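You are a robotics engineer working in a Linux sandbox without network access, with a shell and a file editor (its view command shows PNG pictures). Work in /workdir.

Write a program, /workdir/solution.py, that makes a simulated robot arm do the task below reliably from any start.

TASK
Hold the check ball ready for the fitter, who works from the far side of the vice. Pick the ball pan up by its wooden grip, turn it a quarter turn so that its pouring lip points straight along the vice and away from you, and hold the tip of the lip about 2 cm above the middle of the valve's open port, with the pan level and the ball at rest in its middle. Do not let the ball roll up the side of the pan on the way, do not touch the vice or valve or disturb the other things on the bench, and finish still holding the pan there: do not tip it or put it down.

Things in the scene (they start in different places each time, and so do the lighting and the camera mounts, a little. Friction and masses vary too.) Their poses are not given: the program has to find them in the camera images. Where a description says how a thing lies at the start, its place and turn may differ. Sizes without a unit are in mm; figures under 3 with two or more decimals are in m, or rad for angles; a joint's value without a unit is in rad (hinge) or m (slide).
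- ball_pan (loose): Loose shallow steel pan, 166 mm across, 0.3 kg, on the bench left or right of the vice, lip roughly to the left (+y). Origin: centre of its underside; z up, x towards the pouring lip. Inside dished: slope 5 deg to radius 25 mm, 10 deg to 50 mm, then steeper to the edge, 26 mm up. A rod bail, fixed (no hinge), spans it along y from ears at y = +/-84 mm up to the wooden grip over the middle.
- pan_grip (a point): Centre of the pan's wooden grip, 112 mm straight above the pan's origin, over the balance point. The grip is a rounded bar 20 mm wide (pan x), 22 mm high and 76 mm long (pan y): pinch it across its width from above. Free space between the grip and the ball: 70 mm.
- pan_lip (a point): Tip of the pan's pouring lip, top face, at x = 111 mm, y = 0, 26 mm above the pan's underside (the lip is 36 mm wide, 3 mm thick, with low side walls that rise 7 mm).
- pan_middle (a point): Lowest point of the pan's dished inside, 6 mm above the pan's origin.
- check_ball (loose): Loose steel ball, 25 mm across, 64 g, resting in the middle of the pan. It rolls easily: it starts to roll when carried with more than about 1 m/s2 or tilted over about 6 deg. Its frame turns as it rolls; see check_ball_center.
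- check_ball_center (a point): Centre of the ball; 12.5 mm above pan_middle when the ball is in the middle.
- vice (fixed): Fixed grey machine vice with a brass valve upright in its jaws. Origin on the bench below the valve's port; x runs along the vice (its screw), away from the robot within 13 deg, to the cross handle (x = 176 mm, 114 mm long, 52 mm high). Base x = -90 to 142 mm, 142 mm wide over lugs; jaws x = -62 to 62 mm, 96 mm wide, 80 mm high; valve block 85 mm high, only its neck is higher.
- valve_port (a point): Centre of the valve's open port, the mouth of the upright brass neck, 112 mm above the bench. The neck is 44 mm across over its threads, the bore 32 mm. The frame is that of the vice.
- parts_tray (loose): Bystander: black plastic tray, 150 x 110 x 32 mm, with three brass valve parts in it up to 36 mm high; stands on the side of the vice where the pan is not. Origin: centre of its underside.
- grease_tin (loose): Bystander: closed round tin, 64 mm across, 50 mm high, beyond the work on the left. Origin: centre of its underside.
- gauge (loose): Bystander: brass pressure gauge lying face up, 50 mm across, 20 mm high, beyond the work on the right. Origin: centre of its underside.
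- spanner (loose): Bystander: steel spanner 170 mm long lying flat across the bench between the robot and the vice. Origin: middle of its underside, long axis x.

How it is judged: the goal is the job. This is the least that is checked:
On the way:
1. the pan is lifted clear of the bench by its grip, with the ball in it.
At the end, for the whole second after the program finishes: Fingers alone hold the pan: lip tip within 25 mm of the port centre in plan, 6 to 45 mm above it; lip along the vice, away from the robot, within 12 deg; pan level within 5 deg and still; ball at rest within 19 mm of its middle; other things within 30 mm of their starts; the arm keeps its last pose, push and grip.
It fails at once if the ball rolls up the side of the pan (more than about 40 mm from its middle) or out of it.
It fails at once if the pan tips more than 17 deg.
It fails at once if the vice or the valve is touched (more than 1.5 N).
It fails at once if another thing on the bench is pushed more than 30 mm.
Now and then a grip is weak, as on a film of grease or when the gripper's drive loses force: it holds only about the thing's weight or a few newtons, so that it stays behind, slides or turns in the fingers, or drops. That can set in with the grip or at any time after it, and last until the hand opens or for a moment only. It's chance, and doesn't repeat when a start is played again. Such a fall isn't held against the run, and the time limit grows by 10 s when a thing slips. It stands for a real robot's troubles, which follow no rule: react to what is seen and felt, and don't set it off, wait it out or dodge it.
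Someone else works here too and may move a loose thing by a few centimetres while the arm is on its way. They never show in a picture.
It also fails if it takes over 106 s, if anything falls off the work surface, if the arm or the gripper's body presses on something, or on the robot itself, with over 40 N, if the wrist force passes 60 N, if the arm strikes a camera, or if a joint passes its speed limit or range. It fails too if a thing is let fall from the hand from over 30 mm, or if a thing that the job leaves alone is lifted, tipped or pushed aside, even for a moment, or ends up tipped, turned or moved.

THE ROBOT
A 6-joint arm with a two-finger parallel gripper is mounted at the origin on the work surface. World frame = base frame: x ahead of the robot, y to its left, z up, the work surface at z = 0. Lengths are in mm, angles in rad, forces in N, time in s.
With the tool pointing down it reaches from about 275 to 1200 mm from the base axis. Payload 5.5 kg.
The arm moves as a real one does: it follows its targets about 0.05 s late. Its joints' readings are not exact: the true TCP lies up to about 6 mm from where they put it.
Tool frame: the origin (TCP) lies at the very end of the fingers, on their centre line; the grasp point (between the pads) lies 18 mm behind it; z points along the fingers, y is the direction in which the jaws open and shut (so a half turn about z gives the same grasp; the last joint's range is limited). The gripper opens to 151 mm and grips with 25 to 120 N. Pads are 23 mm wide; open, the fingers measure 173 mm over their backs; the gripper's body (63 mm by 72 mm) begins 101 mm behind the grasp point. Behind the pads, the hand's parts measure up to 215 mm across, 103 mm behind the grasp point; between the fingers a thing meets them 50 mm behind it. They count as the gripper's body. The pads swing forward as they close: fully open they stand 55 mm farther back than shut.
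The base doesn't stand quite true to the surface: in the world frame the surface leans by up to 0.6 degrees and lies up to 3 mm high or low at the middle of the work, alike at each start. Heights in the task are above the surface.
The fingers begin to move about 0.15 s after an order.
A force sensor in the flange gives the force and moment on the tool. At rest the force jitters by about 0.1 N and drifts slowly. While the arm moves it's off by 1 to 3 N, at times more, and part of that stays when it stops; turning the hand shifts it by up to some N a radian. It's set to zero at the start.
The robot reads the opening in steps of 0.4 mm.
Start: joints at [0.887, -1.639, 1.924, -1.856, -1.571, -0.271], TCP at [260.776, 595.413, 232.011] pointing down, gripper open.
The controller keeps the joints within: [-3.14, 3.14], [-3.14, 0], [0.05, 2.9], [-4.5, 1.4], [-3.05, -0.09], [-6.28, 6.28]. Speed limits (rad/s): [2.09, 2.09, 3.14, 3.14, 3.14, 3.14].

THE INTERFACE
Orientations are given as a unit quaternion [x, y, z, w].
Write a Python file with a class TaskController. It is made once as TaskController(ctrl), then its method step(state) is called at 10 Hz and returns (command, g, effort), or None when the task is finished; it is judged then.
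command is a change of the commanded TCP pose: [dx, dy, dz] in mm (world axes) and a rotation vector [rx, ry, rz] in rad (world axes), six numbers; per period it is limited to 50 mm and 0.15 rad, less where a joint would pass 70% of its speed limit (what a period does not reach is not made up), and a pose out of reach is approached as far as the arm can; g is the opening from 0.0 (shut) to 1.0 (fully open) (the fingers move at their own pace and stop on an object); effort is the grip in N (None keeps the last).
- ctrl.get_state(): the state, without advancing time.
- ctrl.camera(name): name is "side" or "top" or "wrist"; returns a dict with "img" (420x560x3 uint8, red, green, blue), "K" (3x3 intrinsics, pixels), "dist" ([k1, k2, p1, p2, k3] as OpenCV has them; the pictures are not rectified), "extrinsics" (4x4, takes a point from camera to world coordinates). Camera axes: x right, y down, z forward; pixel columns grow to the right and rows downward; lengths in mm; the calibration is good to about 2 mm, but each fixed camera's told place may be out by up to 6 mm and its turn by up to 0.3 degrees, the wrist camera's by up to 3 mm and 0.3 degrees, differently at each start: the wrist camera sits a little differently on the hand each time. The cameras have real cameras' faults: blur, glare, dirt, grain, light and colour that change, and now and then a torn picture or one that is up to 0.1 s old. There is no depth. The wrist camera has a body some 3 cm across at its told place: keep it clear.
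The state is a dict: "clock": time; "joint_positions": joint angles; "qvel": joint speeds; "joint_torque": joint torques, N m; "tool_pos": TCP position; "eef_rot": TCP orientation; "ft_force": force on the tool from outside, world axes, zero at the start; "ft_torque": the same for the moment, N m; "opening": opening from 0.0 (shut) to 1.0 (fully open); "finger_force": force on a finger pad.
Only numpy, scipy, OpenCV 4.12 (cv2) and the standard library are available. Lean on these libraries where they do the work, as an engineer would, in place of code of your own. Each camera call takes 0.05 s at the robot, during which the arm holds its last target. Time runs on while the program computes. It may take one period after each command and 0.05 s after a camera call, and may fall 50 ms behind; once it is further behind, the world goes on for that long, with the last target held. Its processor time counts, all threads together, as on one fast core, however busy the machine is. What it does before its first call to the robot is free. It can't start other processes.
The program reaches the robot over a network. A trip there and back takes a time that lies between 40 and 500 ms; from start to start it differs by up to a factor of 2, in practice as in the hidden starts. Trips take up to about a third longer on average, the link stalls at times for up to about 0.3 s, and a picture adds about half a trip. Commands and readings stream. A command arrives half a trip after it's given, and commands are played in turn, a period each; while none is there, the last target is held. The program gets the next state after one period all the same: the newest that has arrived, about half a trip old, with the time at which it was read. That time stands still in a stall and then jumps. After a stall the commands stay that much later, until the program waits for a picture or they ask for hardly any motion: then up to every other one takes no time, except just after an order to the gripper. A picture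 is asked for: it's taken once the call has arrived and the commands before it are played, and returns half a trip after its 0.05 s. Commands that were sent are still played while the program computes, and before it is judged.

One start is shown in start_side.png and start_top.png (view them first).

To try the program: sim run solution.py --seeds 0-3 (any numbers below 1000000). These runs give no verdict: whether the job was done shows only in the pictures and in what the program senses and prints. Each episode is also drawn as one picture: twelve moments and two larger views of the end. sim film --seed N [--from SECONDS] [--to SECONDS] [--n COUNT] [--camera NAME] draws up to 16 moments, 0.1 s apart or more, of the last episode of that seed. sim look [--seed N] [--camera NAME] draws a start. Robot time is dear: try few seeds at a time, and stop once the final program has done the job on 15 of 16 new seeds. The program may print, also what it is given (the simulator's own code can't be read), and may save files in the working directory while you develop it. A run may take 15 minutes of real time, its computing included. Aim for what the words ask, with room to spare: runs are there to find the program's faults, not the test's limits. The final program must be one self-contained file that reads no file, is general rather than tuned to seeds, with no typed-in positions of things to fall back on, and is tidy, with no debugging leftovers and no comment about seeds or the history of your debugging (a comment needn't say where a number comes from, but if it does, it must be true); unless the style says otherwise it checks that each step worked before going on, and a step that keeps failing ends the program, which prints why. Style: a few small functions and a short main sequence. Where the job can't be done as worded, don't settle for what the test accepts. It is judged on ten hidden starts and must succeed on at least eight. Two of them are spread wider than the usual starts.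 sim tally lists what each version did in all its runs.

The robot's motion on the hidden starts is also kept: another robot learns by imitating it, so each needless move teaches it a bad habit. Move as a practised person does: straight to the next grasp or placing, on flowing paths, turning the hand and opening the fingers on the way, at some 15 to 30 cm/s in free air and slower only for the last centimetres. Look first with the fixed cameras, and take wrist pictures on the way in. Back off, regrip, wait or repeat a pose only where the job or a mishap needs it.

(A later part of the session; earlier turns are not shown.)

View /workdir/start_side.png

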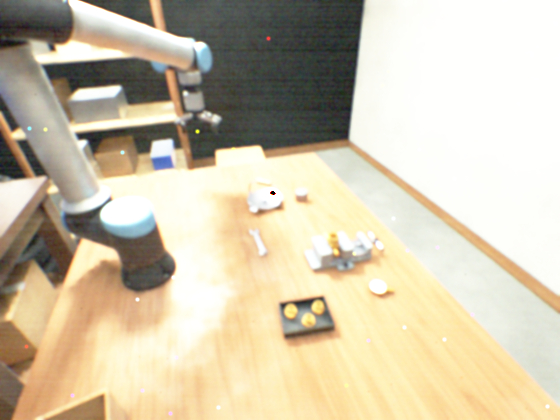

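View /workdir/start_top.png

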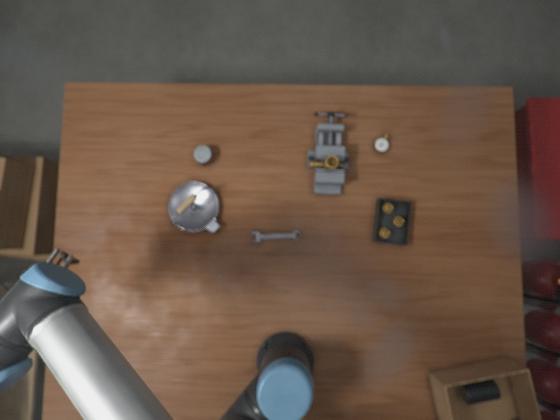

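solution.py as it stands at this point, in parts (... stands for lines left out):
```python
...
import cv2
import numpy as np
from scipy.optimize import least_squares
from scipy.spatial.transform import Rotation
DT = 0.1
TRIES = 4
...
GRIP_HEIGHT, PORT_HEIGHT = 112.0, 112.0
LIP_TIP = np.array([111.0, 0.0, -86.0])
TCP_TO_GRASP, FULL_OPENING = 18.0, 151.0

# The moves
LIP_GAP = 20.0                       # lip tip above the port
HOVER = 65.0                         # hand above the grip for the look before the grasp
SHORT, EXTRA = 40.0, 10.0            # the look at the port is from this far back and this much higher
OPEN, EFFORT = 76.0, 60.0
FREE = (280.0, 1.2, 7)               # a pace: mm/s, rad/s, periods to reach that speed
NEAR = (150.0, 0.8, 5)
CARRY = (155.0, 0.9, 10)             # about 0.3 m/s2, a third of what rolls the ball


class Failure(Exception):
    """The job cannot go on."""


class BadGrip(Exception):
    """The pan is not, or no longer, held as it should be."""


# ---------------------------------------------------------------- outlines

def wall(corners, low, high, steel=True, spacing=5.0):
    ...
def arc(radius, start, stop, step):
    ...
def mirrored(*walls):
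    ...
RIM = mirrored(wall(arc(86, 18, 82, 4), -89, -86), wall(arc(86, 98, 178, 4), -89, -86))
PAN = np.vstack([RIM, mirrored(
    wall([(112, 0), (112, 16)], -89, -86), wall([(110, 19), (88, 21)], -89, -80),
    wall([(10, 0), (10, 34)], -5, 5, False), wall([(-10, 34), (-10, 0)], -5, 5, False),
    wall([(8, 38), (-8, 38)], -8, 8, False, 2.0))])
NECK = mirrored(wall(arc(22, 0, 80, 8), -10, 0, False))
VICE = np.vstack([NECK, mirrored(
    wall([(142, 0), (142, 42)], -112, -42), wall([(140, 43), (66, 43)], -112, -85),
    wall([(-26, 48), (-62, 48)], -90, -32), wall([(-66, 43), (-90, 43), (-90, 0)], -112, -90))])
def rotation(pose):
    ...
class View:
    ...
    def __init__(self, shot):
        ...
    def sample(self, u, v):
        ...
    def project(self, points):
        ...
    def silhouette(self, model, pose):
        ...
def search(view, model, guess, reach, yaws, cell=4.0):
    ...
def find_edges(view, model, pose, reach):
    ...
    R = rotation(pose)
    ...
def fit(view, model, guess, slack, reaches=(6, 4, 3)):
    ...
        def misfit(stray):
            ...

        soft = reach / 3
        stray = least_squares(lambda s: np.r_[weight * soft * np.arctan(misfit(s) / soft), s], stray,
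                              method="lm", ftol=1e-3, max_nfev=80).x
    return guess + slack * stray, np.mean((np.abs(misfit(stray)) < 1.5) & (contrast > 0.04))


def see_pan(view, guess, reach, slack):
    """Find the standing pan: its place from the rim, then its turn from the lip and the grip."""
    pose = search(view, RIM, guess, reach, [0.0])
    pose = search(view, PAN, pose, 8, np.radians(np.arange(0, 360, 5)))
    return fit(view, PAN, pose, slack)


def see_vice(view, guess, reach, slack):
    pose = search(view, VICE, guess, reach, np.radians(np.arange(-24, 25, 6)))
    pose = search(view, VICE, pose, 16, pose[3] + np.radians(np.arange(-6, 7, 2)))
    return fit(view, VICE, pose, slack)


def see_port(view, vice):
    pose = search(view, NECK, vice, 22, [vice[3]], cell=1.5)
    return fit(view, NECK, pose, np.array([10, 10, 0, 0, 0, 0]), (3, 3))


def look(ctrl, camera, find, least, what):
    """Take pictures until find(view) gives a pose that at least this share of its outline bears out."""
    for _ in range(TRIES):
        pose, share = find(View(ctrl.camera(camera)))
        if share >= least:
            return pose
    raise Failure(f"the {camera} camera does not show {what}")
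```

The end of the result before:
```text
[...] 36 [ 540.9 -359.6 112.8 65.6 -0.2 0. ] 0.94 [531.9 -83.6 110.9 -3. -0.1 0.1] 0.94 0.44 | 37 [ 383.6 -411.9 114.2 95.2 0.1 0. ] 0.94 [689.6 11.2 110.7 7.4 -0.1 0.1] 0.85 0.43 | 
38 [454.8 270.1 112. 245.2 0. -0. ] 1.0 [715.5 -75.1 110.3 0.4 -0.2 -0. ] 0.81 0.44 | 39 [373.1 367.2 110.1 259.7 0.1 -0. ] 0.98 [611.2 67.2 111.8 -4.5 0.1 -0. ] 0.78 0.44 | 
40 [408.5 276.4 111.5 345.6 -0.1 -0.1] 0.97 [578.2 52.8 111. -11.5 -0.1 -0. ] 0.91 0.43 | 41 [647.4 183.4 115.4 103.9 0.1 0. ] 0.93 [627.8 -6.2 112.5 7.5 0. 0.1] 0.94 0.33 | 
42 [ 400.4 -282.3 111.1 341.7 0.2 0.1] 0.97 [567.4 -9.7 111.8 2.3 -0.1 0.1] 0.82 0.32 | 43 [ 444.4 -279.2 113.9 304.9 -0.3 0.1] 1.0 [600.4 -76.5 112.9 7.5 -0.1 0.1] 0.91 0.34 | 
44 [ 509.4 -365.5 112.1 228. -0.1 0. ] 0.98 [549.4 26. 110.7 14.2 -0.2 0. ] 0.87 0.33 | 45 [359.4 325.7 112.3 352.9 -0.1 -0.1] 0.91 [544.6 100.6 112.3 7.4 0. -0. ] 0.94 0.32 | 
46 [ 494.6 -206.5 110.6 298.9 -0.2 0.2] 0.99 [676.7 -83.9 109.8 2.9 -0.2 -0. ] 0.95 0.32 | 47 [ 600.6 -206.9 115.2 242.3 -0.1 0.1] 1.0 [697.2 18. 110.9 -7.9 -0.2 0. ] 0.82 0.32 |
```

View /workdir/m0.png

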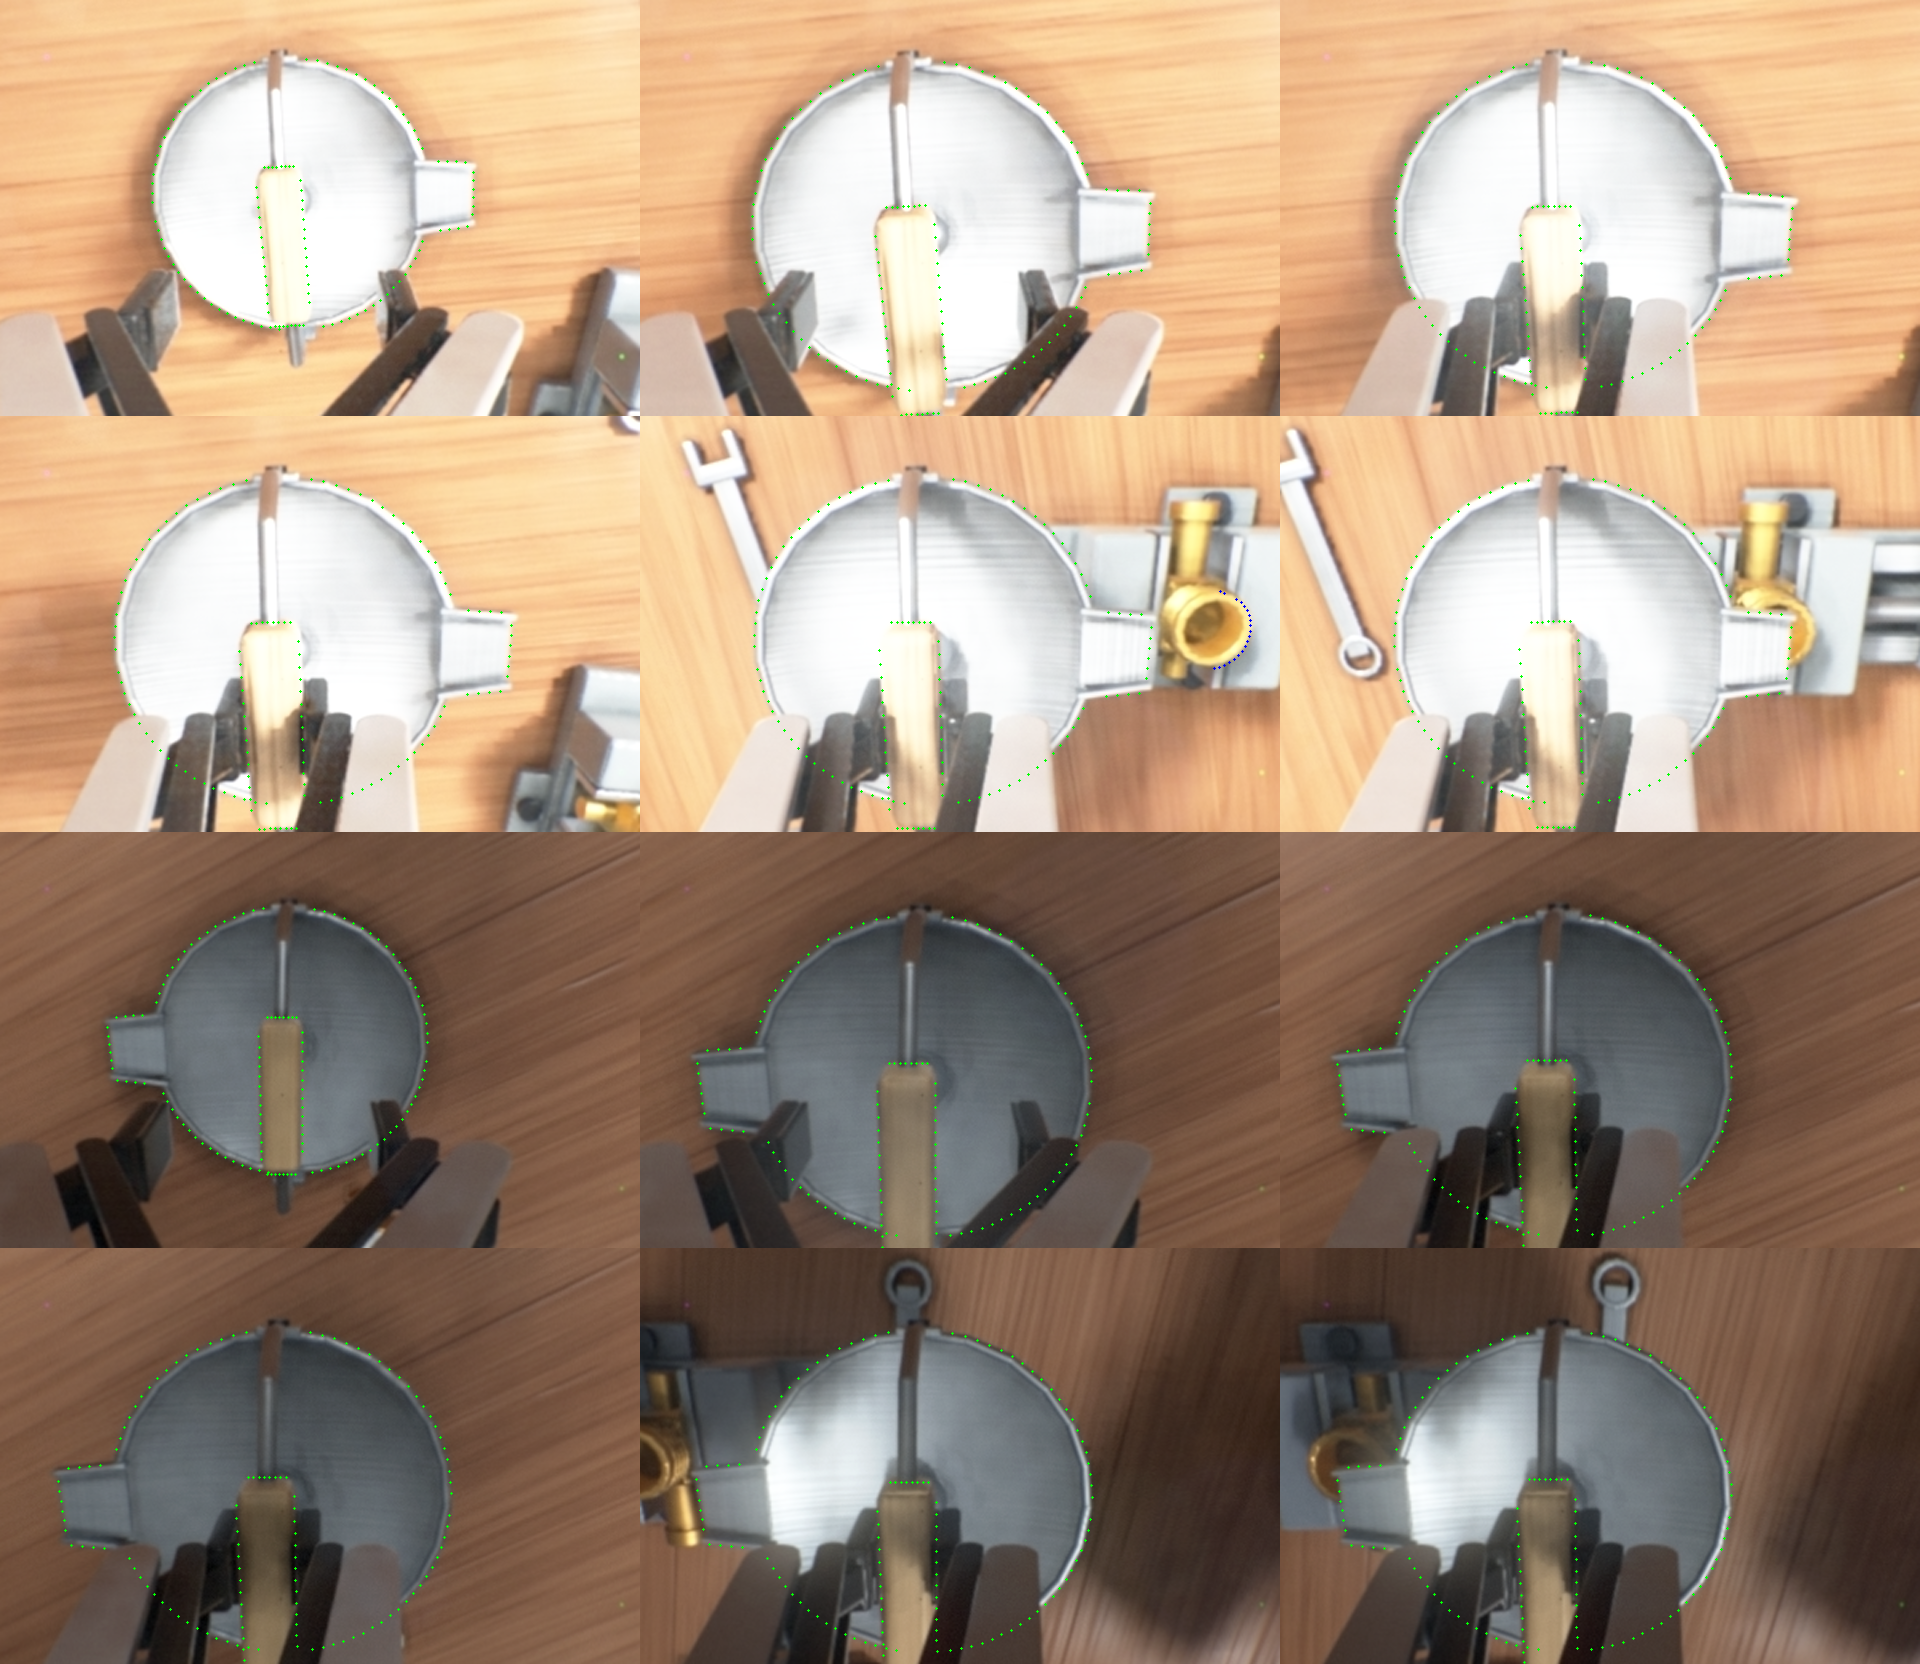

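```bash
cd /workdir; python3 - <<'E'
s=open('solution.py').read()
s=s[:s.index('def see_pan')]
s=s.replace('''OPEN, EFFORT = 76.0, 60.0
FREE = (280.0, 1.2, 7)               # a pace: mm/s, rad/s, periods to reach that speed
NEAR = (150.0, 0.8, 5)
CARRY = (155.0, 0.9, 10)             # about 0.3 m/s2, a third of what rolls the ball
''','''OPEN, EFFORT = 76.0, 60.0
FREE = (290.0, 1.2, 7)               # a pace: mm/s, rad/s, periods to reach that speed
NEAR = (150.0, 0.8, 6)
CARRY = (155.0, 1.1, 10)             # about 0.3 m/s2, a third of what rolls the ball

# How far a fit may stray from its guess, per pose number
FROM_AFAR = np.array([20, 20, 0, 0.2, 0, 0])
ON_BENCH = np.array([10, 10, 10, 0.2, 0.005, 0.005])
IN_HAND = np.array([6, 6, 8, 0.05, 0.06, 0.06])
IN_PLAN = np.array([10, 10, 0, 0, 0, 0])
''')
s+='''def see_pan(view, guess, reach, slack):
    """Find the standing pan: its place from the rim, then its turn from the lip and the grip."""
    pose = search(view, RIM, np.r_[guess[:3], 0, 0, 0], reach, [0.0])
    pose = search(view, PAN, pose, 8, np.radians(np.arange(0, 360, 8)))
    pose, share = fit(view, PAN, pose, slack)
    return pose if share > 0.55 else None


def see_bench(view):
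    """The pan and the vice, wherever they stand in the arm's reach ahead."""
    middle, reach = np.array([600.0, 0, 0, 0, 0, 0]), (380, 600)
    pan = see_pan(view, middle + GRIP_HEIGHT * np.eye(6)[2], reach, FROM_AFAR)
    vice = search(view, VICE, middle + PORT_HEIGHT * np.eye(6)[2], reach, np.radians(np.arange(-24, 25, 8)))
    vice = search(view, VICE, vice, 16, vice[3] + np.radians(np.arange(-8, 9, 2)))
    vice, share = fit(view, VICE, vice, FROM_AFAR)
    return (pan, vice) if pan is not None and share > 0.55 else None


def see_held_pan(view, guess):
    pose, share = fit(view, PAN, guess, IN_HAND, (14, 8, 4, 3))
    return pose if share > 0.35 else None


def see_pan_and_port(view, pan, vice):
    pan = see_held_pan(view, pan)
    port, share = fit(view, NECK, search(view, NECK, vice, 22, [vice[3]], 1.5), IN_PLAN, (3, 3))
    return (pan, port) if pan is not None and share > 0.6 else None


def look(ctrl, camera, what, see, *args):
    """Take pictures until see(view, *args) finds what it looks for."""
    for _ in range(TRIES):
        found = see(View(ctrl.camera(camera)), *args)
        if found is not None:
            return found
    raise Failure(f"the {camera} camera does not show {what}")


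# ---------------------------------------------------------------- motion

def wrap(angle, period=2 * np.pi):
    return (angle + period / 2) % period - period / 2


def turned(vector, yaw):
    return Rotation.from_euler("z", yaw).apply(vector)


def line(change, pace):
    """A straight move cut into one step per period, speeding up and slowing down smoothly."""
    speed, turn_rate, ramp = pace
    cruise = max(np.linalg.norm(change[:3]) / speed, abs(change[3]) / turn_rate, 1e-6) / DT
    if cruise < ramp:
        cruise = ramp = np.sqrt(cruise * ramp)
    rates = np.convolve(np.ones(int(np.ceil(cruise))), np.hanning(round(ramp) + 3)[1:-1])
    return np.outer(rates / rates.sum(), change)


def curve(change, pace):
    """A move that sets off straight up if it rises, and arrives straight down if it sinks."""
    upright, across = line(change * [0, 0, 1, 0], pace), line(change * [1, 1, 0, 1], pace)
    delay = len(upright) // 2
    steps = np.zeros((max(len(upright), delay + len(across)), 4))
    steps[:len(upright)] += upright
    steps[delay:delay + len(across)] += across
    return steps if change[2] > 0 else steps[::-1]


class Arm:
    """The commanded hand. Methods that take time are generators of one command per period."""

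    def __init__(self, ctrl):
        self.ctrl, self.state = ctrl, ctrl.get_state()
        jaws = Rotation.from_quat(self.state["eef_rot"]).apply([0, 1, 0])
        self.pose = np.r_[self.state["tool_pos"] + np.array([0, 0, TCP_TO_GRASP]), np.arctan2(jaws[1], jaws[0])]
        self.opening = OPEN
        self.load = None             # the held pan's pose relative to the hand

    def command(self, step=(0.0, 0.0, 0.0, 0.0)):
        self.pose = self.pose + step
        return [*step[:3], 0.0, 0.0, step[3]], self.opening / FULL_OPENING, EFFORT

    def gap(self):
        return self.state["opening"] * FULL_OPENING

    def has_grip(self):
        return 12 < self.gap() < 26

    def is_firm(self):
        return self.has_grip() and self.state["finger_force"] > EFFORT / 2

    def move(self, goal, pace, path=line, watch=False):
        """Go to the goal; with watch, brake and raise BadGrip if the grip is felt to fail."""
        weak = 0
        for step in path(goal - self.pose, pace):
            yield self.command(step)
            weak = 0 if self.is_firm() else weak + 1
            if watch and (weak > 3 or not self.has_grip()):
                felt_at = self.state["tool_pos"]
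                for share in np.linspace(1, 0, 6)[1:-1]:
                    yield self.command(share * step)
                raise BadGrip("the grip gave way", felt_at)

    def fingers(self, opening, done):
        """Order an opening and hold still until done(); tells whether that came about."""
        self.opening = opening
        for _ in range(25):
            yield self.command()
            if done():
                return True
        return False

    def note_load(self, pan):
        self.load = np.r_[turned(pan[:3] - self.pose[:3], -self.pose[3]), pan[3] - self.pose[3], pan[4:]]

    def held_pan(self):
        """Where the pan should be now."""
        return np.r_[self.pose[:3] + turned(self.load[:3], self.pose[3]), self.pose[3] + self.load[3], self.load[4:]]

    def pose_for(self, point, place, yaw):
        """The hand pose that brings a point of the held pan to a place, with the pan at this yaw."""
        hand_yaw = self.pose[3] + wrap(yaw - self.load[3] - self.pose[3])
        return np.r_[place - turned(self.load[:3] + rotation(self.load) @ point, hand_yaw), hand_yaw]

    def pose_on(self, pan):
        """The hand pose that pinches the grip, the nearer of the two ways round."""
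        return np.r_[pan[:3], self.pose[3] + wrap(pan[3] - self.pose[3], np.pi)]


# ---------------------------------------------------------------- the job

def straddle(arm, pan):
    """From above the pan, bring the open fingers round its grip. Returns the pan's pose."""
    for _ in range(TRIES):
        pan = look(arm.ctrl, "wrist", "the pan standing on the bench", see_pan, pan, 110, ON_BENCH)
        yield from arm.move(arm.pose_on(pan), NEAR, curve)
        pan = look(arm.ctrl, "wrist", "the pan between the fingers", see_pan, pan, 60, ON_BENCH)
        miss = np.linalg.norm((arm.pose_on(pan) - arm.pose) * [1, 1, 1, 40])
        if miss < 15:
            if miss > 4:
                yield from arm.move(arm.pose_on(pan), NEAR)
            return pan
        yield from arm.move(arm.pose_on(pan) + [0, 0, HOVER, 0], NEAR, curve)
    raise Failure("the pan does not stay where it was seen")


def pinch(arm, pan):
    arm.note_load(pan)
    if not (yield from arm.fingers(0.0, arm.is_firm)):
        raise BadGrip("the fingers got no firm hold", arm.state["tool_pos"])


def check_hold(arm, pan):
    """Check by sight and feel that the pan hangs as before, and note just how it hangs."""
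    slide, tilt = arm.held_pan()[2] - pan[2], np.degrees(np.hypot(*pan[4:]))
    arm.note_load(pan)
    arm.state = arm.ctrl.get_state()
    if slide > 5 or tilt > 3 or not arm.is_firm():
        raise BadGrip(f"the hold is unsound (slid {slide:.0f} mm, tilt {tilt:.1f} deg)", arm.state["tool_pos"])


def present(arm, vice):
    """Carry the pan to just short of the port, look at both, and bring the lip over the port."""
    short = vice[:3] + turned([-SHORT, 0, LIP_GAP + EXTRA], vice[3])
    yield from arm.move(arm.pose_for(LIP_TIP, short, vice[3]), CARRY, curve, watch=True)
    pan, port = look(arm.ctrl, "wrist", "the pan and the port", see_pan_and_port, arm.held_pan(), vice)
    check_hold(arm, pan)
    target = port[:3] + [0, 0, LIP_GAP]
    for _ in range(TRIES):
        yield from arm.move(arm.pose_for(LIP_TIP, target, port[3]), CARRY, watch=True)
        pan = look(arm.ctrl, "wrist", "the pan in the hand", see_held_pan, arm.held_pan())
        check_hold(arm, pan)
        miss = np.linalg.norm(pan[:3] + rotation(pan) @ LIP_TIP - target)
        if miss < 6:
            return miss
    raise Failure("the lip does not come to rest over the port")


def recover(arm, pan, felt_at):
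    """Get the open hand above the standing pan again. Returns where the pan should stand."""
    if arm.has_grip() and arm.pose[2] > pan[2] + 5:
        yield from put_back(arm, pan)
    elif not arm.has_grip():
        pan = np.r_[felt_at[:2], pan[2:]]
    if not (yield from arm.fingers(OPEN, lambda: arm.gap() > OPEN - 15)):
        raise Failure("the fingers do not open")
    yield from arm.move(np.r_[pan[:2], max(arm.pose[2], pan[2] + HOVER), arm.pose[3]], NEAR, curve)
    return pan


def put_back(arm, pan):
    yield from arm.move(np.r_[pan[:2], pan[2] + 30, arm.pose[3]], CARRY, curve)


def job(arm):
    pan, vice = look(arm.ctrl, "top", "the pan and the vice", see_bench)
    yield from arm.move(arm.pose_on(pan) + [0, 0, HOVER, 0], FREE)
    for _ in range(TRIES):
        pan = yield from straddle(arm, pan)
        vice[2] = pan[2] - GRIP_HEIGHT + PORT_HEIGHT
        try:
            yield from pinch(arm, pan)
            miss = yield from present(arm, vice)
            print(f"Done: the lip is seen {miss:.1f} mm from its place {LIP_GAP:.0f} mm above the port.")
            return
        except BadGrip as mishap:
            reason, felt_at = mishap.args
            print(f"Gripping anew: {reason}.")
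            pan = yield from recover(arm, pan, felt_at)
    raise Failure("the grip keeps failing")


class TaskController:
    def __init__(self, ctrl):
        self.arm = Arm(ctrl)
        self.job = job(self.arm)

    def step(self, state):
        self.arm.state = state
        try:
            return next(self.job, None)
        except Failure as reason:
            print(f"Stopped: {reason}.")
            return None
'''
open('solution.py','w').write(s)
E
cat > hook.py <<'E'

import pickle, glob, time
np.set_printoptions(precision=1, suppress=True, linewidth=170)
_fit=fit; _T=TaskController; LOG=[]; PICS=[]
def fit(view,model,guess,slack,*a):
    p,q=_fit(view,model,guess,slack,*a)
    n={len(PAN):'pan',len(VICE):'vice',len(NECK):'port'}[len(model)]
    d=p-guess
    print(f"  t={LOG[-1]['clock']:.1f} {n} {np.r_[p[:3],np.degrees(p[3:])]} d={d[:3]} q={q:.2f}")
    PICS[-1].setdefault('fits',[]).append((n,guess,p,q)); return p,q
class Ctl:
    def __init__(s,c): s.c=c
    def get_state(s): return s.c.get_state()
    def camera(s,n):
        r=s.c.camera(n); r['name']=n; r['st']=s.c.get_state(); PICS.append(r); return r
class TaskController(_T):
    def __init__(s,c): super().__init__(Ctl(c))
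    def step(s,st):
        LOG.append(dict(st,cmd=s.arm.pose.copy(),g=s.arm.opening)); r=super().step(st)
        if r is None:
            f=f'/workdir/data/r_{time.time_ns()}.pk'; pickle.dump((LOG,PICS),open(f,'wb')); print(f)
        return r
E
cat solution.py hook.py > dev.py; sim run dev.py --seeds 2-5
```

```text
seed 2: ran (15.82 s, 0.12 s of it while the program computed)
  peaks (forces smoothed over 0.04 s; joint_speed as a share of its limit): {'wrist_N': 8.48, 'joint_speed': 0.35}
  printed:
      t=0.0 pan [ 530.6 -255.9  112.    50.5    0.     0. ] d=[-1.4  0.1  0. ] q=0.96
      t=0.0 vice [611.3  -8.8 112.  -11.6   0.    0. ] d=[-0.7 -0.8  0. ] q=0.77
      t=4.3 pan [ 532.4 -253.   112.7   51.2   -0.1   -0. ] d=[ 1.8 -1.1  0.7] q=0.90
      t=6.2 pan [ 532.3 -253.5  112.8   51.1   -0.3    0.1] d=[-0.1 -0.5  0.1] q=0.81
      t=11.8 pan [462.3  21.5 226.8 -12.   -0.6   0.1] d=[-0.7  0.1 -1.4] q=0.66
      t=11.8 port [608.9  -6.  112.8 -11.6   0.    0. ] d=[-1.  -0.1  0. ] q=0.90
      t=13.5 pan [499.2  16.4 217.7 -11.2  -0.5   0. ] d=[0.  0.1 0.1] q=0.69
    Done: the lip is seen 0.8 mm from its place 20 mm above the port.
    /workdir/data/r_1799221442084366069.pk
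seed 3: ran (15.9 s, 0.11 s of it while the program computed)
  peaks (forces smoothed over 0.04 s; joint_speed as a share of its limit): {'wrist_N': 8.45, 'joint_speed': 0.41}
  printed:
      t=0.0 pan [ 411.3 -308.1  112.     6.3    0.     0. ] d=[-0.7 -0.1  0. ] q=1.00
      t=0.0 vice [650.   11.4 112.    2.7   0.    0. ] d=[ 2.  -0.6  0. ] q=0.83
      t=4.5 pan [ 413.3 -303.   115.1    7.    -0.1   -0.1] d=[2.  1.1 3.1] q=0.91
      t=6.1 pan [ 413.2 -302.9  114.9    6.8   -0.2   -0.1] d=[-0.1  0.1 -0.1] q=0.79
      t=11.8 pan [497.4   4.3 229.1   2.1  -0.6  -0.2] d=[-1.5 -0.  -1.5] q=0.61
      t=11.8 port [648.7  18.5 114.9   2.7   0.    0. ] d=[-1.2 -0.4  0. ] q=0.85
      t=13.6 pan [537.3  13.7 219.5   3.8  -0.2  -0.3] d=[ 0.3  0.1 -0.4] q=0.58
    Done: the lip is seen 2.3 mm from its place 20 mm above the port.
    /workdir/data/r_1799221443539586534.pk
seed 4: ran (16.42 s, 0.09 s of it while the program computed)
  peaks (forces smoothed over 0.04 s; joint_speed as a share of its limit): {'wrist_N': 6.94, 'joint_speed': 0.38}
  printed:
      t=0.0 pan [ 619.1 -289.9  112.   148.     0.     0. ] d=[-0.9  2.1  0. ] q=1.00
      t=0.0 vice [641.6 -61.4 112.  -10.8   0.    0. ] d=[ 1.6 -1.4  0. ] q=0.94
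      t=4.6 pan [ 624.5 -292.   111.1  149.1    0.2   -0.3] d=[ 1.4 -2.1 -0.9] q=0.95
      t=6.4 pan [ 624.2 -292.2  111.6  149.2    0.3   -0.4] d=[-0.3 -0.2  0.5] q=0.83
      t=12.5 pan [494.  -32.8 228.   -9.9   0.2  -0.3] d=[ 0.2 -0.3 -0.2] q=0.60
      t=12.5 port [649.9 -59.4 111.6 -10.8   0.    0. ] d=[-0.7  0.4  0. ] q=0.90
      t=14.3 pan [541.3 -38.1 215.8 -11.7   0.4  -0.5] d=[ 0.2  0.2 -2.1] q=0.62
    Done: the lip is seen 3.1 mm from its place 20 mm above the port.
    /workdir/data/r_1799221443587367248.pk
seed 5: ran (14.1 s, 0.15 s of it while the program computed)
  peaks (forces smoothed over 0.04 s; joint_speed as a share of its limit): {'wrist_N': 8.34, 'joint_speed': 0.22}
  printed:
      t=0.0 pan [400.7 376.5 112.  349.6   0.    0. ] d=[0.7 0.5 0. ] q=0.93
      t=0.0 vice [596.6 118.  112.   -5.2   0.    0. ] d=[0.6 2.  0. ] q=0.91
      t=2.3 pan [398.8 382.9 109.7 348.8  -0.5   0.1] d=[-2.  -1.6 -2.3] q=0.91
      t=4.3 pan [398.5 382.6 109.3 348.5  -0.4   0.1] d=[-0.3 -0.3 -0.4] q=0.78
      t=9.8 pan [444.8 131.9 223.1 354.4  -0.5   0.1] d=[-0.8  0.2 -1.4] q=0.57
      t=9.8 port [600.4 123.4 109.3  -5.2   0.    0. ] d=[-0.8 -0.7  0. ] q=0.90
      t=11.7 pan [489.  133.1 214.4 354.9  -0.3   0.2] d=[-0.1 -0.3  0.1] q=0.67
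    Done: the lip is seen 0.5 mm from its place 20 mm above the port.
    /workdir/data/r_1799221440300397841.pk
seed 2 drawn, picture: /workdir/pics/film_7_2.png
seed 3 drawn, picture: /workdir/pics/film_7_3.png
seed 4 drawn, picture: /workdir/pics/film_7_4.png
seed 5 drawn, picture: /workdir/pics/film_7_5.png
4 run
```

View /workdir/pics/film_7_4.png

```bash
cd /workdir; sim film --seed 4 --from 6.5 --to 16.4 --n 16 --camera wrist; cat > lg.py <<'E'
import pickle,sys,numpy as np
np.set_printoptions(precision=1, suppress=True, linewidth=170)
log,pics=pickle.load(open(sys.argv[1],'rb'))
for a,s in zip(log,log[1:]):
    if float(sys.argv[2])<=s['clock']<=float(sys.argv[3]): print(round(s['clock'],2),s['tool_pos'],round(np.linalg.norm(s['tool_pos']-a['tool_pos'])/max(1e-3,s['clock']-a['clock'])),s['cmd'],s['ft_force'],(s['ft_torque']*100),round(s['opening']*151,1),s['g'],round(s['finger_force'],1))
E
python3 lg.py data/r_1799221443587367248.pk 4 17
```

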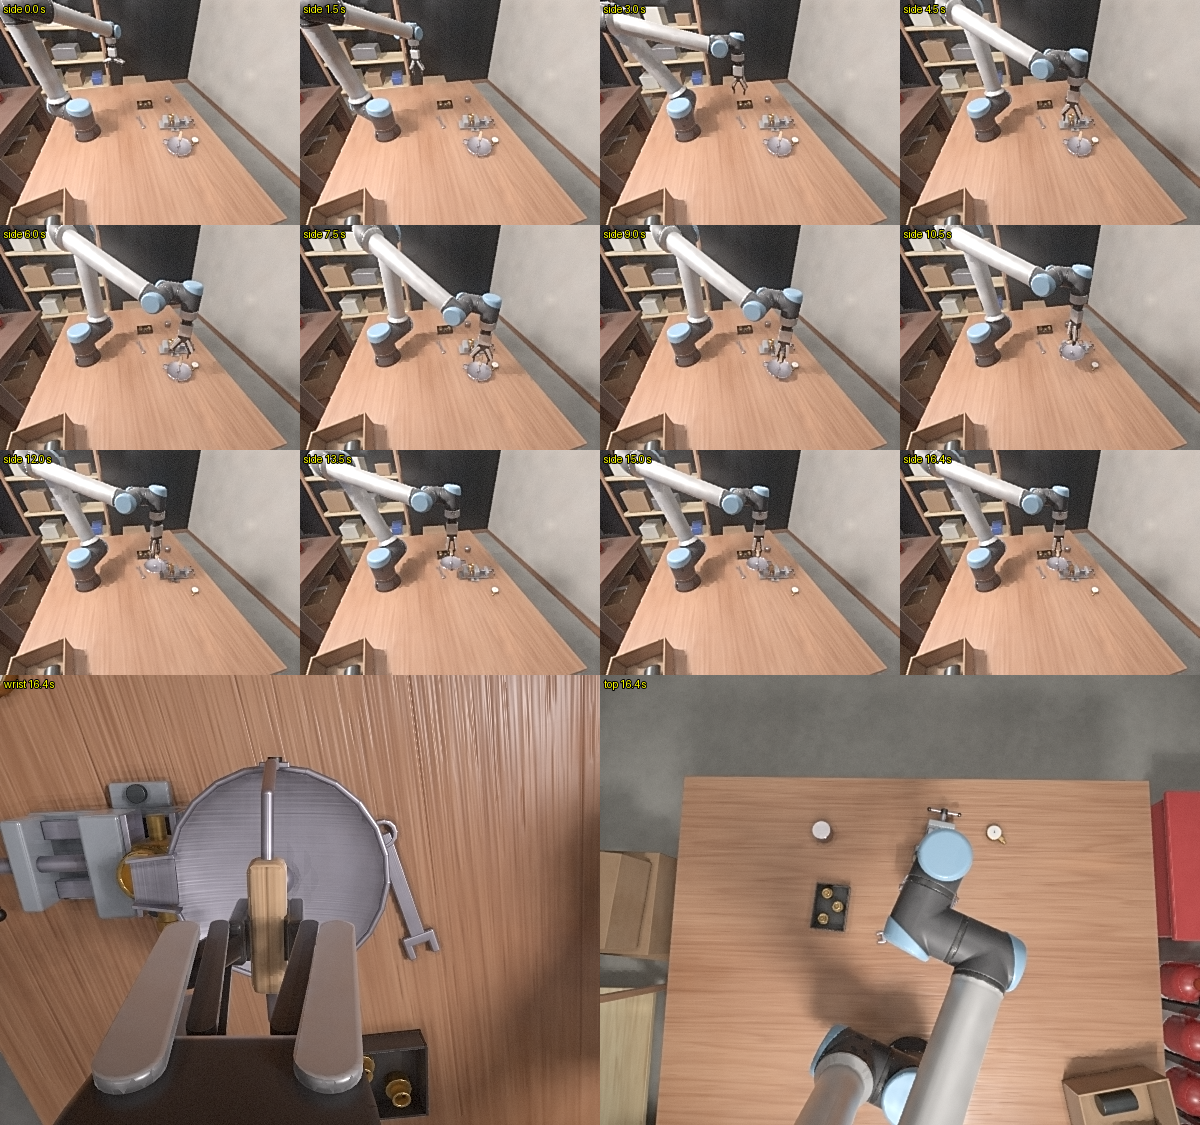

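```text
picture: /workdir/pics/part_0_4.png
4.2 [ 563.  -151.1  170.5] 282 [ 609.3 -265.7  179.    -0.6] [ 0.4  0.1 -0.3] [ 0.6 -0.8  0.3] 76.1 76.0 0.0
4.29 [ 571.3 -172.   168.8] 246 [ 614.6 -278.7  177.9   -0.6] [ 2.8 -7.2 -2.2] [-132.7  -47.7    0. ] 76.1 76.0 0.0
4.42 [ 574.3 -179.3  168. ] 64 [ 617.6 -286.1  177.3   -0.6] [-1.9  5.4  0.5] [84.6 33.7  0.1] 76.1 76.0 0.0
4.53 [ 585.7 -206.9  166. ] 276 [ 618.8 -289.2  177.1   -0.6] [ 0.5  1.  -0.2] [-1.3 -3.9  0.6] 76.1 76.0 0.0
4.63 [ 596.5 -233.7  163.7] 268 [ 619.1 -289.9  177.    -0.6] [1.  0.6 0. ] [-1.5 -4.3 -0.3] 76.1 76.0 0.0
5.46 [ 619.1 -289.9  159. ] 74 [ 619.1 -289.9  176.4   -0.6] [ 0.1  0.9 -0.1] [ 1.6 -0.8 -0.3] 76.1 76.0 0.0
5.54 [ 619.1 -289.9  159. ] 0 [ 619.1 -289.9  173.9   -0.6] [ 0.   0.8 -0.1] [2.2 0.2 0.4] 76.1 76.0 0.0
5.66 [ 619.1 -289.9  159. ] 0 [ 619.8 -290.1  168.4   -0.6] [-0.   1.2 -0.3] [ 1.2 -0.3  0.2] 76.1 76.0 0.0
5.7 [ 619.1 -289.9  159. ] 0 [ 621.8 -290.9  159.9   -0.5] [0.  0.9 0. ] [ 0.9 -1.2 -0.1] 76.1 76.0 0.0
5.86 [ 619.1 -289.9  158.2] 5 [ 623.8 -291.7  149.5   -0.5] [-0.   0.5  0.6] [-0.9 -2.2  0.3] 76.1 76.0 0.0
5.94 [ 619.1 -289.9  156.2] 24 [ 624.5 -292.   138.6   -0.5] [-0.8  0.8  0.4] [ 4.7 11.4 -0.2] 76.1 76.0 0.0
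6.06 [ 620.  -290.2  150.4] 51 [ 624.5 -292.   128.2   -0.5] [-0.1  1.   0.8] [ 5.   6.7 -0.1] 76.1 76.0 0.0
6.17 [ 622.1 -291.1  141.2] 87 [ 624.5 -292.   119.7   -0.5] [0.  0.6 0.3] [ 1.7 -0.4 -0.9] 76.1 76.0 0.0
6.22 [ 623.3 -291.5  135.2] 105 [ 624.5 -292.   114.2   -0.5] [0.5 0.9 0.6] [ 0.1 -0.2 -0. ] 76.1 76.0 0.0
6.34 [ 624.5 -292.   123.4] 102 [ 624.5 -292.   111.7   -0.5] [-0.2  0.3  0. ] [-2.  -3.9  0.7] 76.1 76.0 0.0
6.42 [ 624.6 -292.   114.4] 107 [ 624.5 -292.   111.1   -0.5] [-0.2  0.5 -0.6] [ 1.3 -0.3  0.1] 76.1 76.0 0.0
7.15 [ 624.5 -292.    93.1] 29 [ 624.5 -292.   111.1   -0.5] [0.3 0.3 0.4] [-0.9 -2.   1.6] 76.1 0.0 0.0
7.26 [ 624.5 -292.    93.1] 0 [ 624.5 -292.   111.1   -0.5] [0.4 0.4 0.5] [-0.9 -1.6 -0.7] 76.1 0.0 0.0
7.37 [ 624.5 -292.    93.1] 0 [ 624.5 -292.   111.1   -0.5] [0.4 0.4 0.3] [-0.3 -1.7  0. ] 76.1 0.0 0.0
7.46 [ 624.5 -292.    93.1] 0 [ 624.5 -292.   111.1   -0.5] [0.4 0.4 0.3] [-0.4 -2.4  0.1] 76.1 0.0 0.0
7.55 [ 624.5 -292.    93.1] 0 [ 624.5 -292.   111.1   -0.5] [0.3 0.3 0.3] [-1.2 -2.1 -0.2] 76.1 0.0 0.0
7.66 [ 624.5 -292.    93.1] 0 [ 624.5 -292.   111.1   -0.5] [0.4 0.4 0.3] [-0.  -1.4  0.4] 63.1 0.0 0.0
7.74 [ 624.5 -292.    93.1] 0 [ 624.5 -292.   111.1   -0.5] [ 0.4  0.3 -0.1] [-1.2 -2.5  0.2] 49.7 0.0 0.0
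7.86 [ 624.5 -292.    93.1] 0 [ 624.5 -292.   111.1   -0.5] [ 0.3  0.3 -0. ] [-0.1 -1.6  1.8] 31.0 0.0 0.0
7.95 [ 624.7 -292.1   93.3] 3 [ 624.5 -292.   111.1   -0.5] [0.2 1.2 1.5] [9.6 7.  0.3] 18.0 0.0 60.5
8.07 [ 624.8 -292.2   93.5] 2 [ 624.5 -292.   111.3   -0.5] [ 1.1 -0.   2.7] [-14.5 -29.1   0.6] 18.0 0.0 61.3
8.17 [ 624.8 -292.2   93.5] 0 [ 624.5 -292.   112.2   -0.5] [ 1.1 -0.   2.7] [-15.  -29.9  -0.5] 18.0 0.0 61.3
8.27 [ 624.8 -292.2   93.5] 0 [ 624.5 -292.   114.4   -0.5] [1.  0.3 2.7] [-14.6 -30.7   0.5] 18.0 0.0 61.3
8.34 [ 624.8 -292.2   93.5] 0 [ 624.5 -292.   118.5   -0.5] [ 1.  -0.1  2.6] [-14.6 -31.9   1.4] 18.0 0.0 61.2
8.41 [ 624.8 -292.2   93.5] 0 [ 624.5 -292.   125.    -0.5] [1.2 0.  1.7] [-22.8 -39.3  -0.4] 18.0 0.0 61.0
8.5 [ 624.6 -292.    93.6] 3 [ 624.5 -292.   133.8   -0.5] [ 0.2  0.5 -2.5] [ -7.4 -10.6   0.8] 18.0 0.0 60.4
8.66 [ 624.2 -291.7   95.4] 12 [ 624.5 -292.   144.5   -0.5] [ 0.5  0.  -3.4] [-3.9 -6.6 -0.1] 18.0 0.0 60.2
8.76 [ 624.2 -291.7   99. ] 36 [ 624.5 -292.   156.6   -0.5] [ 0.2  0.3 -4. ] [-4.8 -7.2 -0.5] 18.0 0.0 60.2
8.83 [ 624.1 -291.7  103.2] 56 [ 624.5 -292.   169.4   -0.5] [-0.1  0.5 -4. ] [-0.9 -1.3 -0.3] 18.0 0.0 60.2
8.96 [ 624.2 -291.7  113.1] 79 [ 624.5 -291.9  182.2   -0.5] [ 0.9  0.6 -3.6] [-3.1 -6.7  1.3] 18.0 0.0 60.2
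9.04 [ 624.2 -291.7  121.6] 101 [ 624.2 -291.3  194.2   -0.5] [-0.5  0.2 -3.2] [-1.7 -2.6 -0.6] 18.0 0.0 60.2
9.15 [ 624.2 -291.7  134.2] 116 [ 623.5 -290.   205.    -0.6] [ 0.3  0.6 -2.8] [-1.9 -3.3  0.5] 18.0 0.0 60.3
9.26 [ 624.3 -291.8  147.8] 126 [ 622.2 -287.4  213.8   -0.6] [ 0.3  0.  -3.5] [-2.6 -2.  -0. ] 18.0 0.0 60.3
9.36 [ 624.3 -291.7  160.7] 128 [ 620.1 -283.2  220.2   -0.6] [ 0.4  0.3 -3.1] [-1.3 -2.   0.6] 18.0 0.0 60.3
9.47 [ 624.1 -291.3  173.9] 123 [ 617.2 -277.4  224.4   -0.7] [ 0.6  0.3 -3.2] [-6.1 -2.9  0.5] 18.0 0.0 60.3
9.54 [ 623.7 -290.5  182.3] 112 [ 613.4 -270.   226.6   -0.8] [-0.   0.2 -2.8] [-4.7 -4.1 -0.4] 18.0 0.0 60.3
9.65 [ 622.5 -288.2  192.7] 99 [ 609.1 -261.4  227.5   -0.9] [ 0.4  0.1 -3.1] [-4.3 -4.9  0.9] 18.0 0.0 60.3
9.73 [ 621.1 -285.3  198.9] 84 [ 604.3 -252.   227.7   -1. ] [-0.1 -0.  -3.1] [-5.2 -5.4  0.6] 18.0 0.0 60.3
9.84 [ 618.3 -279.8  204.6] 77 [ 599.3 -242.1  227.7   -1.1] [ 0.   0.4 -2.9] [-4.1 -3.9 -1. ] 18.0 0.0 60.3
9.9 [ 616.4 -276.1  206.6] 79 [ 594.3 -232.2  227.7   -1.2] [-1.1 -0.  -2.6] [-11.2  -7.1  -0.3] 18.0 0.0 60.3
10.05 [ 610.4 -264.2  209. ] 90 [ 589.3 -222.2  227.7   -1.3] [-1.5  1.  -3.6] [ 0.9 -1.5 -0.5] 18.0 0.0 60.3
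10.17 [ 604.9 -253.4  209.4] 104 [ 584.2 -212.2  227.7   -1.4] [ 0.2  1.1 -3. ] [-1.  -3.5 -0.1] 18.0 0.0 60.3
10.27 [ 600.  -243.6  209.4] 110 [ 579.2 -202.3  227.7   -1.5] [-0.2  2.  -3.8] [ 0.   0.1 -1.6] 18.0 0.0 60.3
10.37 [ 594.9 -233.6  209.4] 112 [ 574.2 -192.3  227.7   -1.6] [-0.3  2.  -4. ] [ 2.8 -0.7 -1.7] 18.0 0.0 60.3
10.46 [ 590.3 -224.5  209.4] 112 [ 569.1 -182.3  227.7   -1.7] [-0.2  2.1 -3.4] [ 4.1 -1.  -2.5] 18.0 0.0 60.3
10.55 [ 585.7 -215.3  209.4] 112 [ 564.1 -172.4  227.7   -1.8] [-0.3  2.5 -3.3] [ 5.4 -2.9 -2.9] 18.0 0.0 60.3
10.67 [ 579.8 -203.7  209.4] 111 [ 559.1 -162.4  227.7   -1.9] [-0.2  2.4 -3. ] [ 5.1 -0.2 -3.5] 18.0 0.0 60.3
10.77 [ 574.8 -193.8  209.4] 112 [ 554.  -152.4  227.7   -2. ] [ 0.4  2.3 -3.8] [ 6.  -1.2 -4.1] 18.0 0.0 60.3
10.86 [ 570.2 -184.6  209.4] 112 [ 549.  -142.5  227.7   -2.2] [ 0.5  3.6 -3.5] [ 8.7 -2.9 -3.9] 18.0 0.0 60.3
10.94 [ 566.  -176.3  209.4] 112 [ 544.  -132.5  227.7   -2.3] [ 1.1  3.8 -3.2] [ 8.5 -3.6 -2.3] 18.0 0.0 60.3
11.05 [ 561.4 -167.2  209.4] 94 [ 538.9 -122.5  227.7   -2.4] [ 0.7  4.2 -2.8] [-0.7 -8.8 -4. ] 18.0 0.0 60.3
11.13 [ 557.2 -158.9  209.4] 111 [ 533.9 -112.6  227.7   -2.5] [ 1.1  4.3 -2.7] [ 7.6 -5.1 -4. ] 18.0 0.0 60.3
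11.21 [ 553.4 -151.4  209.4] 112 [ 528.9 -102.6  227.7   -2.6] [ 0.7  3.9 -3.3] [12.7 -2.  -5.4] 18.0 0.0 60.3
11.37 [ 545.4 -135.6  209.4] 112 [523.8 -92.6 227.7  -2.7] [ 0.7  4.8 -3.3] [11.8 -5.9 -5.3] 18.0 0.0 60.3
11.46 [ 540.8 -126.5  209.4] 112 [518.8 -82.7 227.7  -2.8] [ 2.4  4.6 -3.3] [11.9 -5.4 -5.2] 18.0 0.0 60.3
11.56 [ 535.7 -116.5  209.4] 112 [513.8 -72.8 227.7  -2.9] [ 1.8  4.6 -3.5] [11.9 -8.2 -6.6] 18.0 0.0 60.3
11.66 [ 530.7 -106.6  209.4] 112 [509.  -63.4 227.7  -3. ] [ 3.1  5.2 -3.5] [13.9 -8.  -7. ] 18.0 0.0 60.3
11.76 [526.1 -97.4 209.4] 102 [504.7 -54.8 227.7  -3.1] [ 3.1  5.2 -3.9] [ 11.1 -12.1  -6.1] 18.0 0.0 60.3
11.82 [522.7 -90.8 209.4] 111 [501.  -47.4 227.7  -3.2] [ 2.9  4.5 -3.1] [ 12.1 -10.3  -7. ] 18.0 0.0 60.3
11.9 [519.  -83.3 209.4] 112 [498.  -41.6 227.7  -3.2] [ 2.6  3.7 -2.8] [12.8 -8.6 -6.1] 18.0 0.0 60.3
12.04 [512.3 -70.2 209.4] 104 [495.9 -37.4 227.7  -3.3] [ 4.   3.  -3.5] [ -0.6 -18.7  -7.1] 18.0 0.0 60.3
12.14 [507.7 -61.1 209.4] 102 [494.6 -34.8 227.7  -3.3] [ 4.   4.  -3.4] [ 15.7 -12.2  -6.3] 18.0 0.0 60.3
12.26 [502.9 -51.5 209.4] 92 [493.9 -33.5 227.7  -3.3] [ 4.5  5.1 -3.3] [ 13.6 -13.5  -7.7] 18.0 0.0 60.3
12.36 [499.5 -44.8 209.4] 75 [493.7 -33.  227.7  -3.3] [ 4.6  4.1 -3.1] [ 17.1 -11.9  -7.1] 18.0 0.0 60.3
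12.47 [496.7 -39.3 209.4] 57 [493.6 -32.8 227.7  -3.3] [ 4.3  3.8 -3.2] [ 12.5 -14.8  -7.6] 18.0 0.0 60.3
13.2 [493.4 -32.7 209.4] 10 [493.9 -32.9 227.6  -3.3] [ 4.7  3.5 -3.3] [ 11.2 -16.5  -7. ] 18.0 0.0 60.3
13.28 [493.4 -32.7 209.4] 0 [495.2 -33.  227.4  -3.3] [ 4.5  3.6 -3.4] [  9.9 -14.7  -6.4] 18.0 0.0 60.3
13.4 [493.4 -32.7 209.4] 0 [498.1 -33.4 226.7  -3.3] [ 4.6  3.4 -3.2] [ 10.4 -16.1  -6.3] 18.0 0.0 60.3
13.47 [493.4 -32.7 209.4] 0 [503.  -33.9 225.7  -3.3] [ 4.7  3.7 -3.3] [ 10.2 -14.8  -6.7] 18.0 0.0 60.3
13.53 [493.4 -32.7 209.4] 0 [509.6 -34.7 224.3  -3.3] [ 4.3  3.6 -3.5] [ 11.  -13.   -7.4] 18.0 0.0 60.3
13.7 [494.3 -32.8 209.2] 6 [517.1 -35.6 222.6  -3.3] [ 4.3  4.  -3.4] [ 12.1 -13.5  -6.9] 18.0 0.0 60.3
13.8 [496.4 -33.1 208.7] 22 [524.7 -36.4 221.   -3.3] [ 4.5  3.7 -3.4] [ 13.1 -12.5  -6.3] 18.0 0.0 60.3
13.88 [499.5 -33.4 208.1] 38 [531.3 -37.2 219.6  -3.3] [ 4.   4.1 -3.3] [13.4 -8.  -5.3] 18.0 0.0 60.3
13.98 [504.9 -34.1 206.9] 56 [536.2 -37.8 218.6  -3.3] [ 4.   4.3 -2.7] [12.6 -9.5 -6.8] 18.0 0.0 60.3
14.1 [513.1 -35.  205.2] 72 [539.1 -38.1 217.9  -3.3] [ 4.5  4.4 -3.5] [ 11.6 -13.4  -6.1] 18.0 0.0 60.3
14.17 [518.2 -35.6 204.1] 78 [540.4 -38.2 217.7  -3.3] [ 5.   3.8 -3.5] [ 10.9 -14.7  -6.8] 18.0 0.0 60.3
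14.28 [526.7 -36.6 202.2] 75 [540.7 -38.3 217.6  -3.3] [ 4.3  3.5 -3.7] [  9.8 -17.6  -6.4] 18.0 0.0 60.3
```

View /workdir/pics/part_0_4.png

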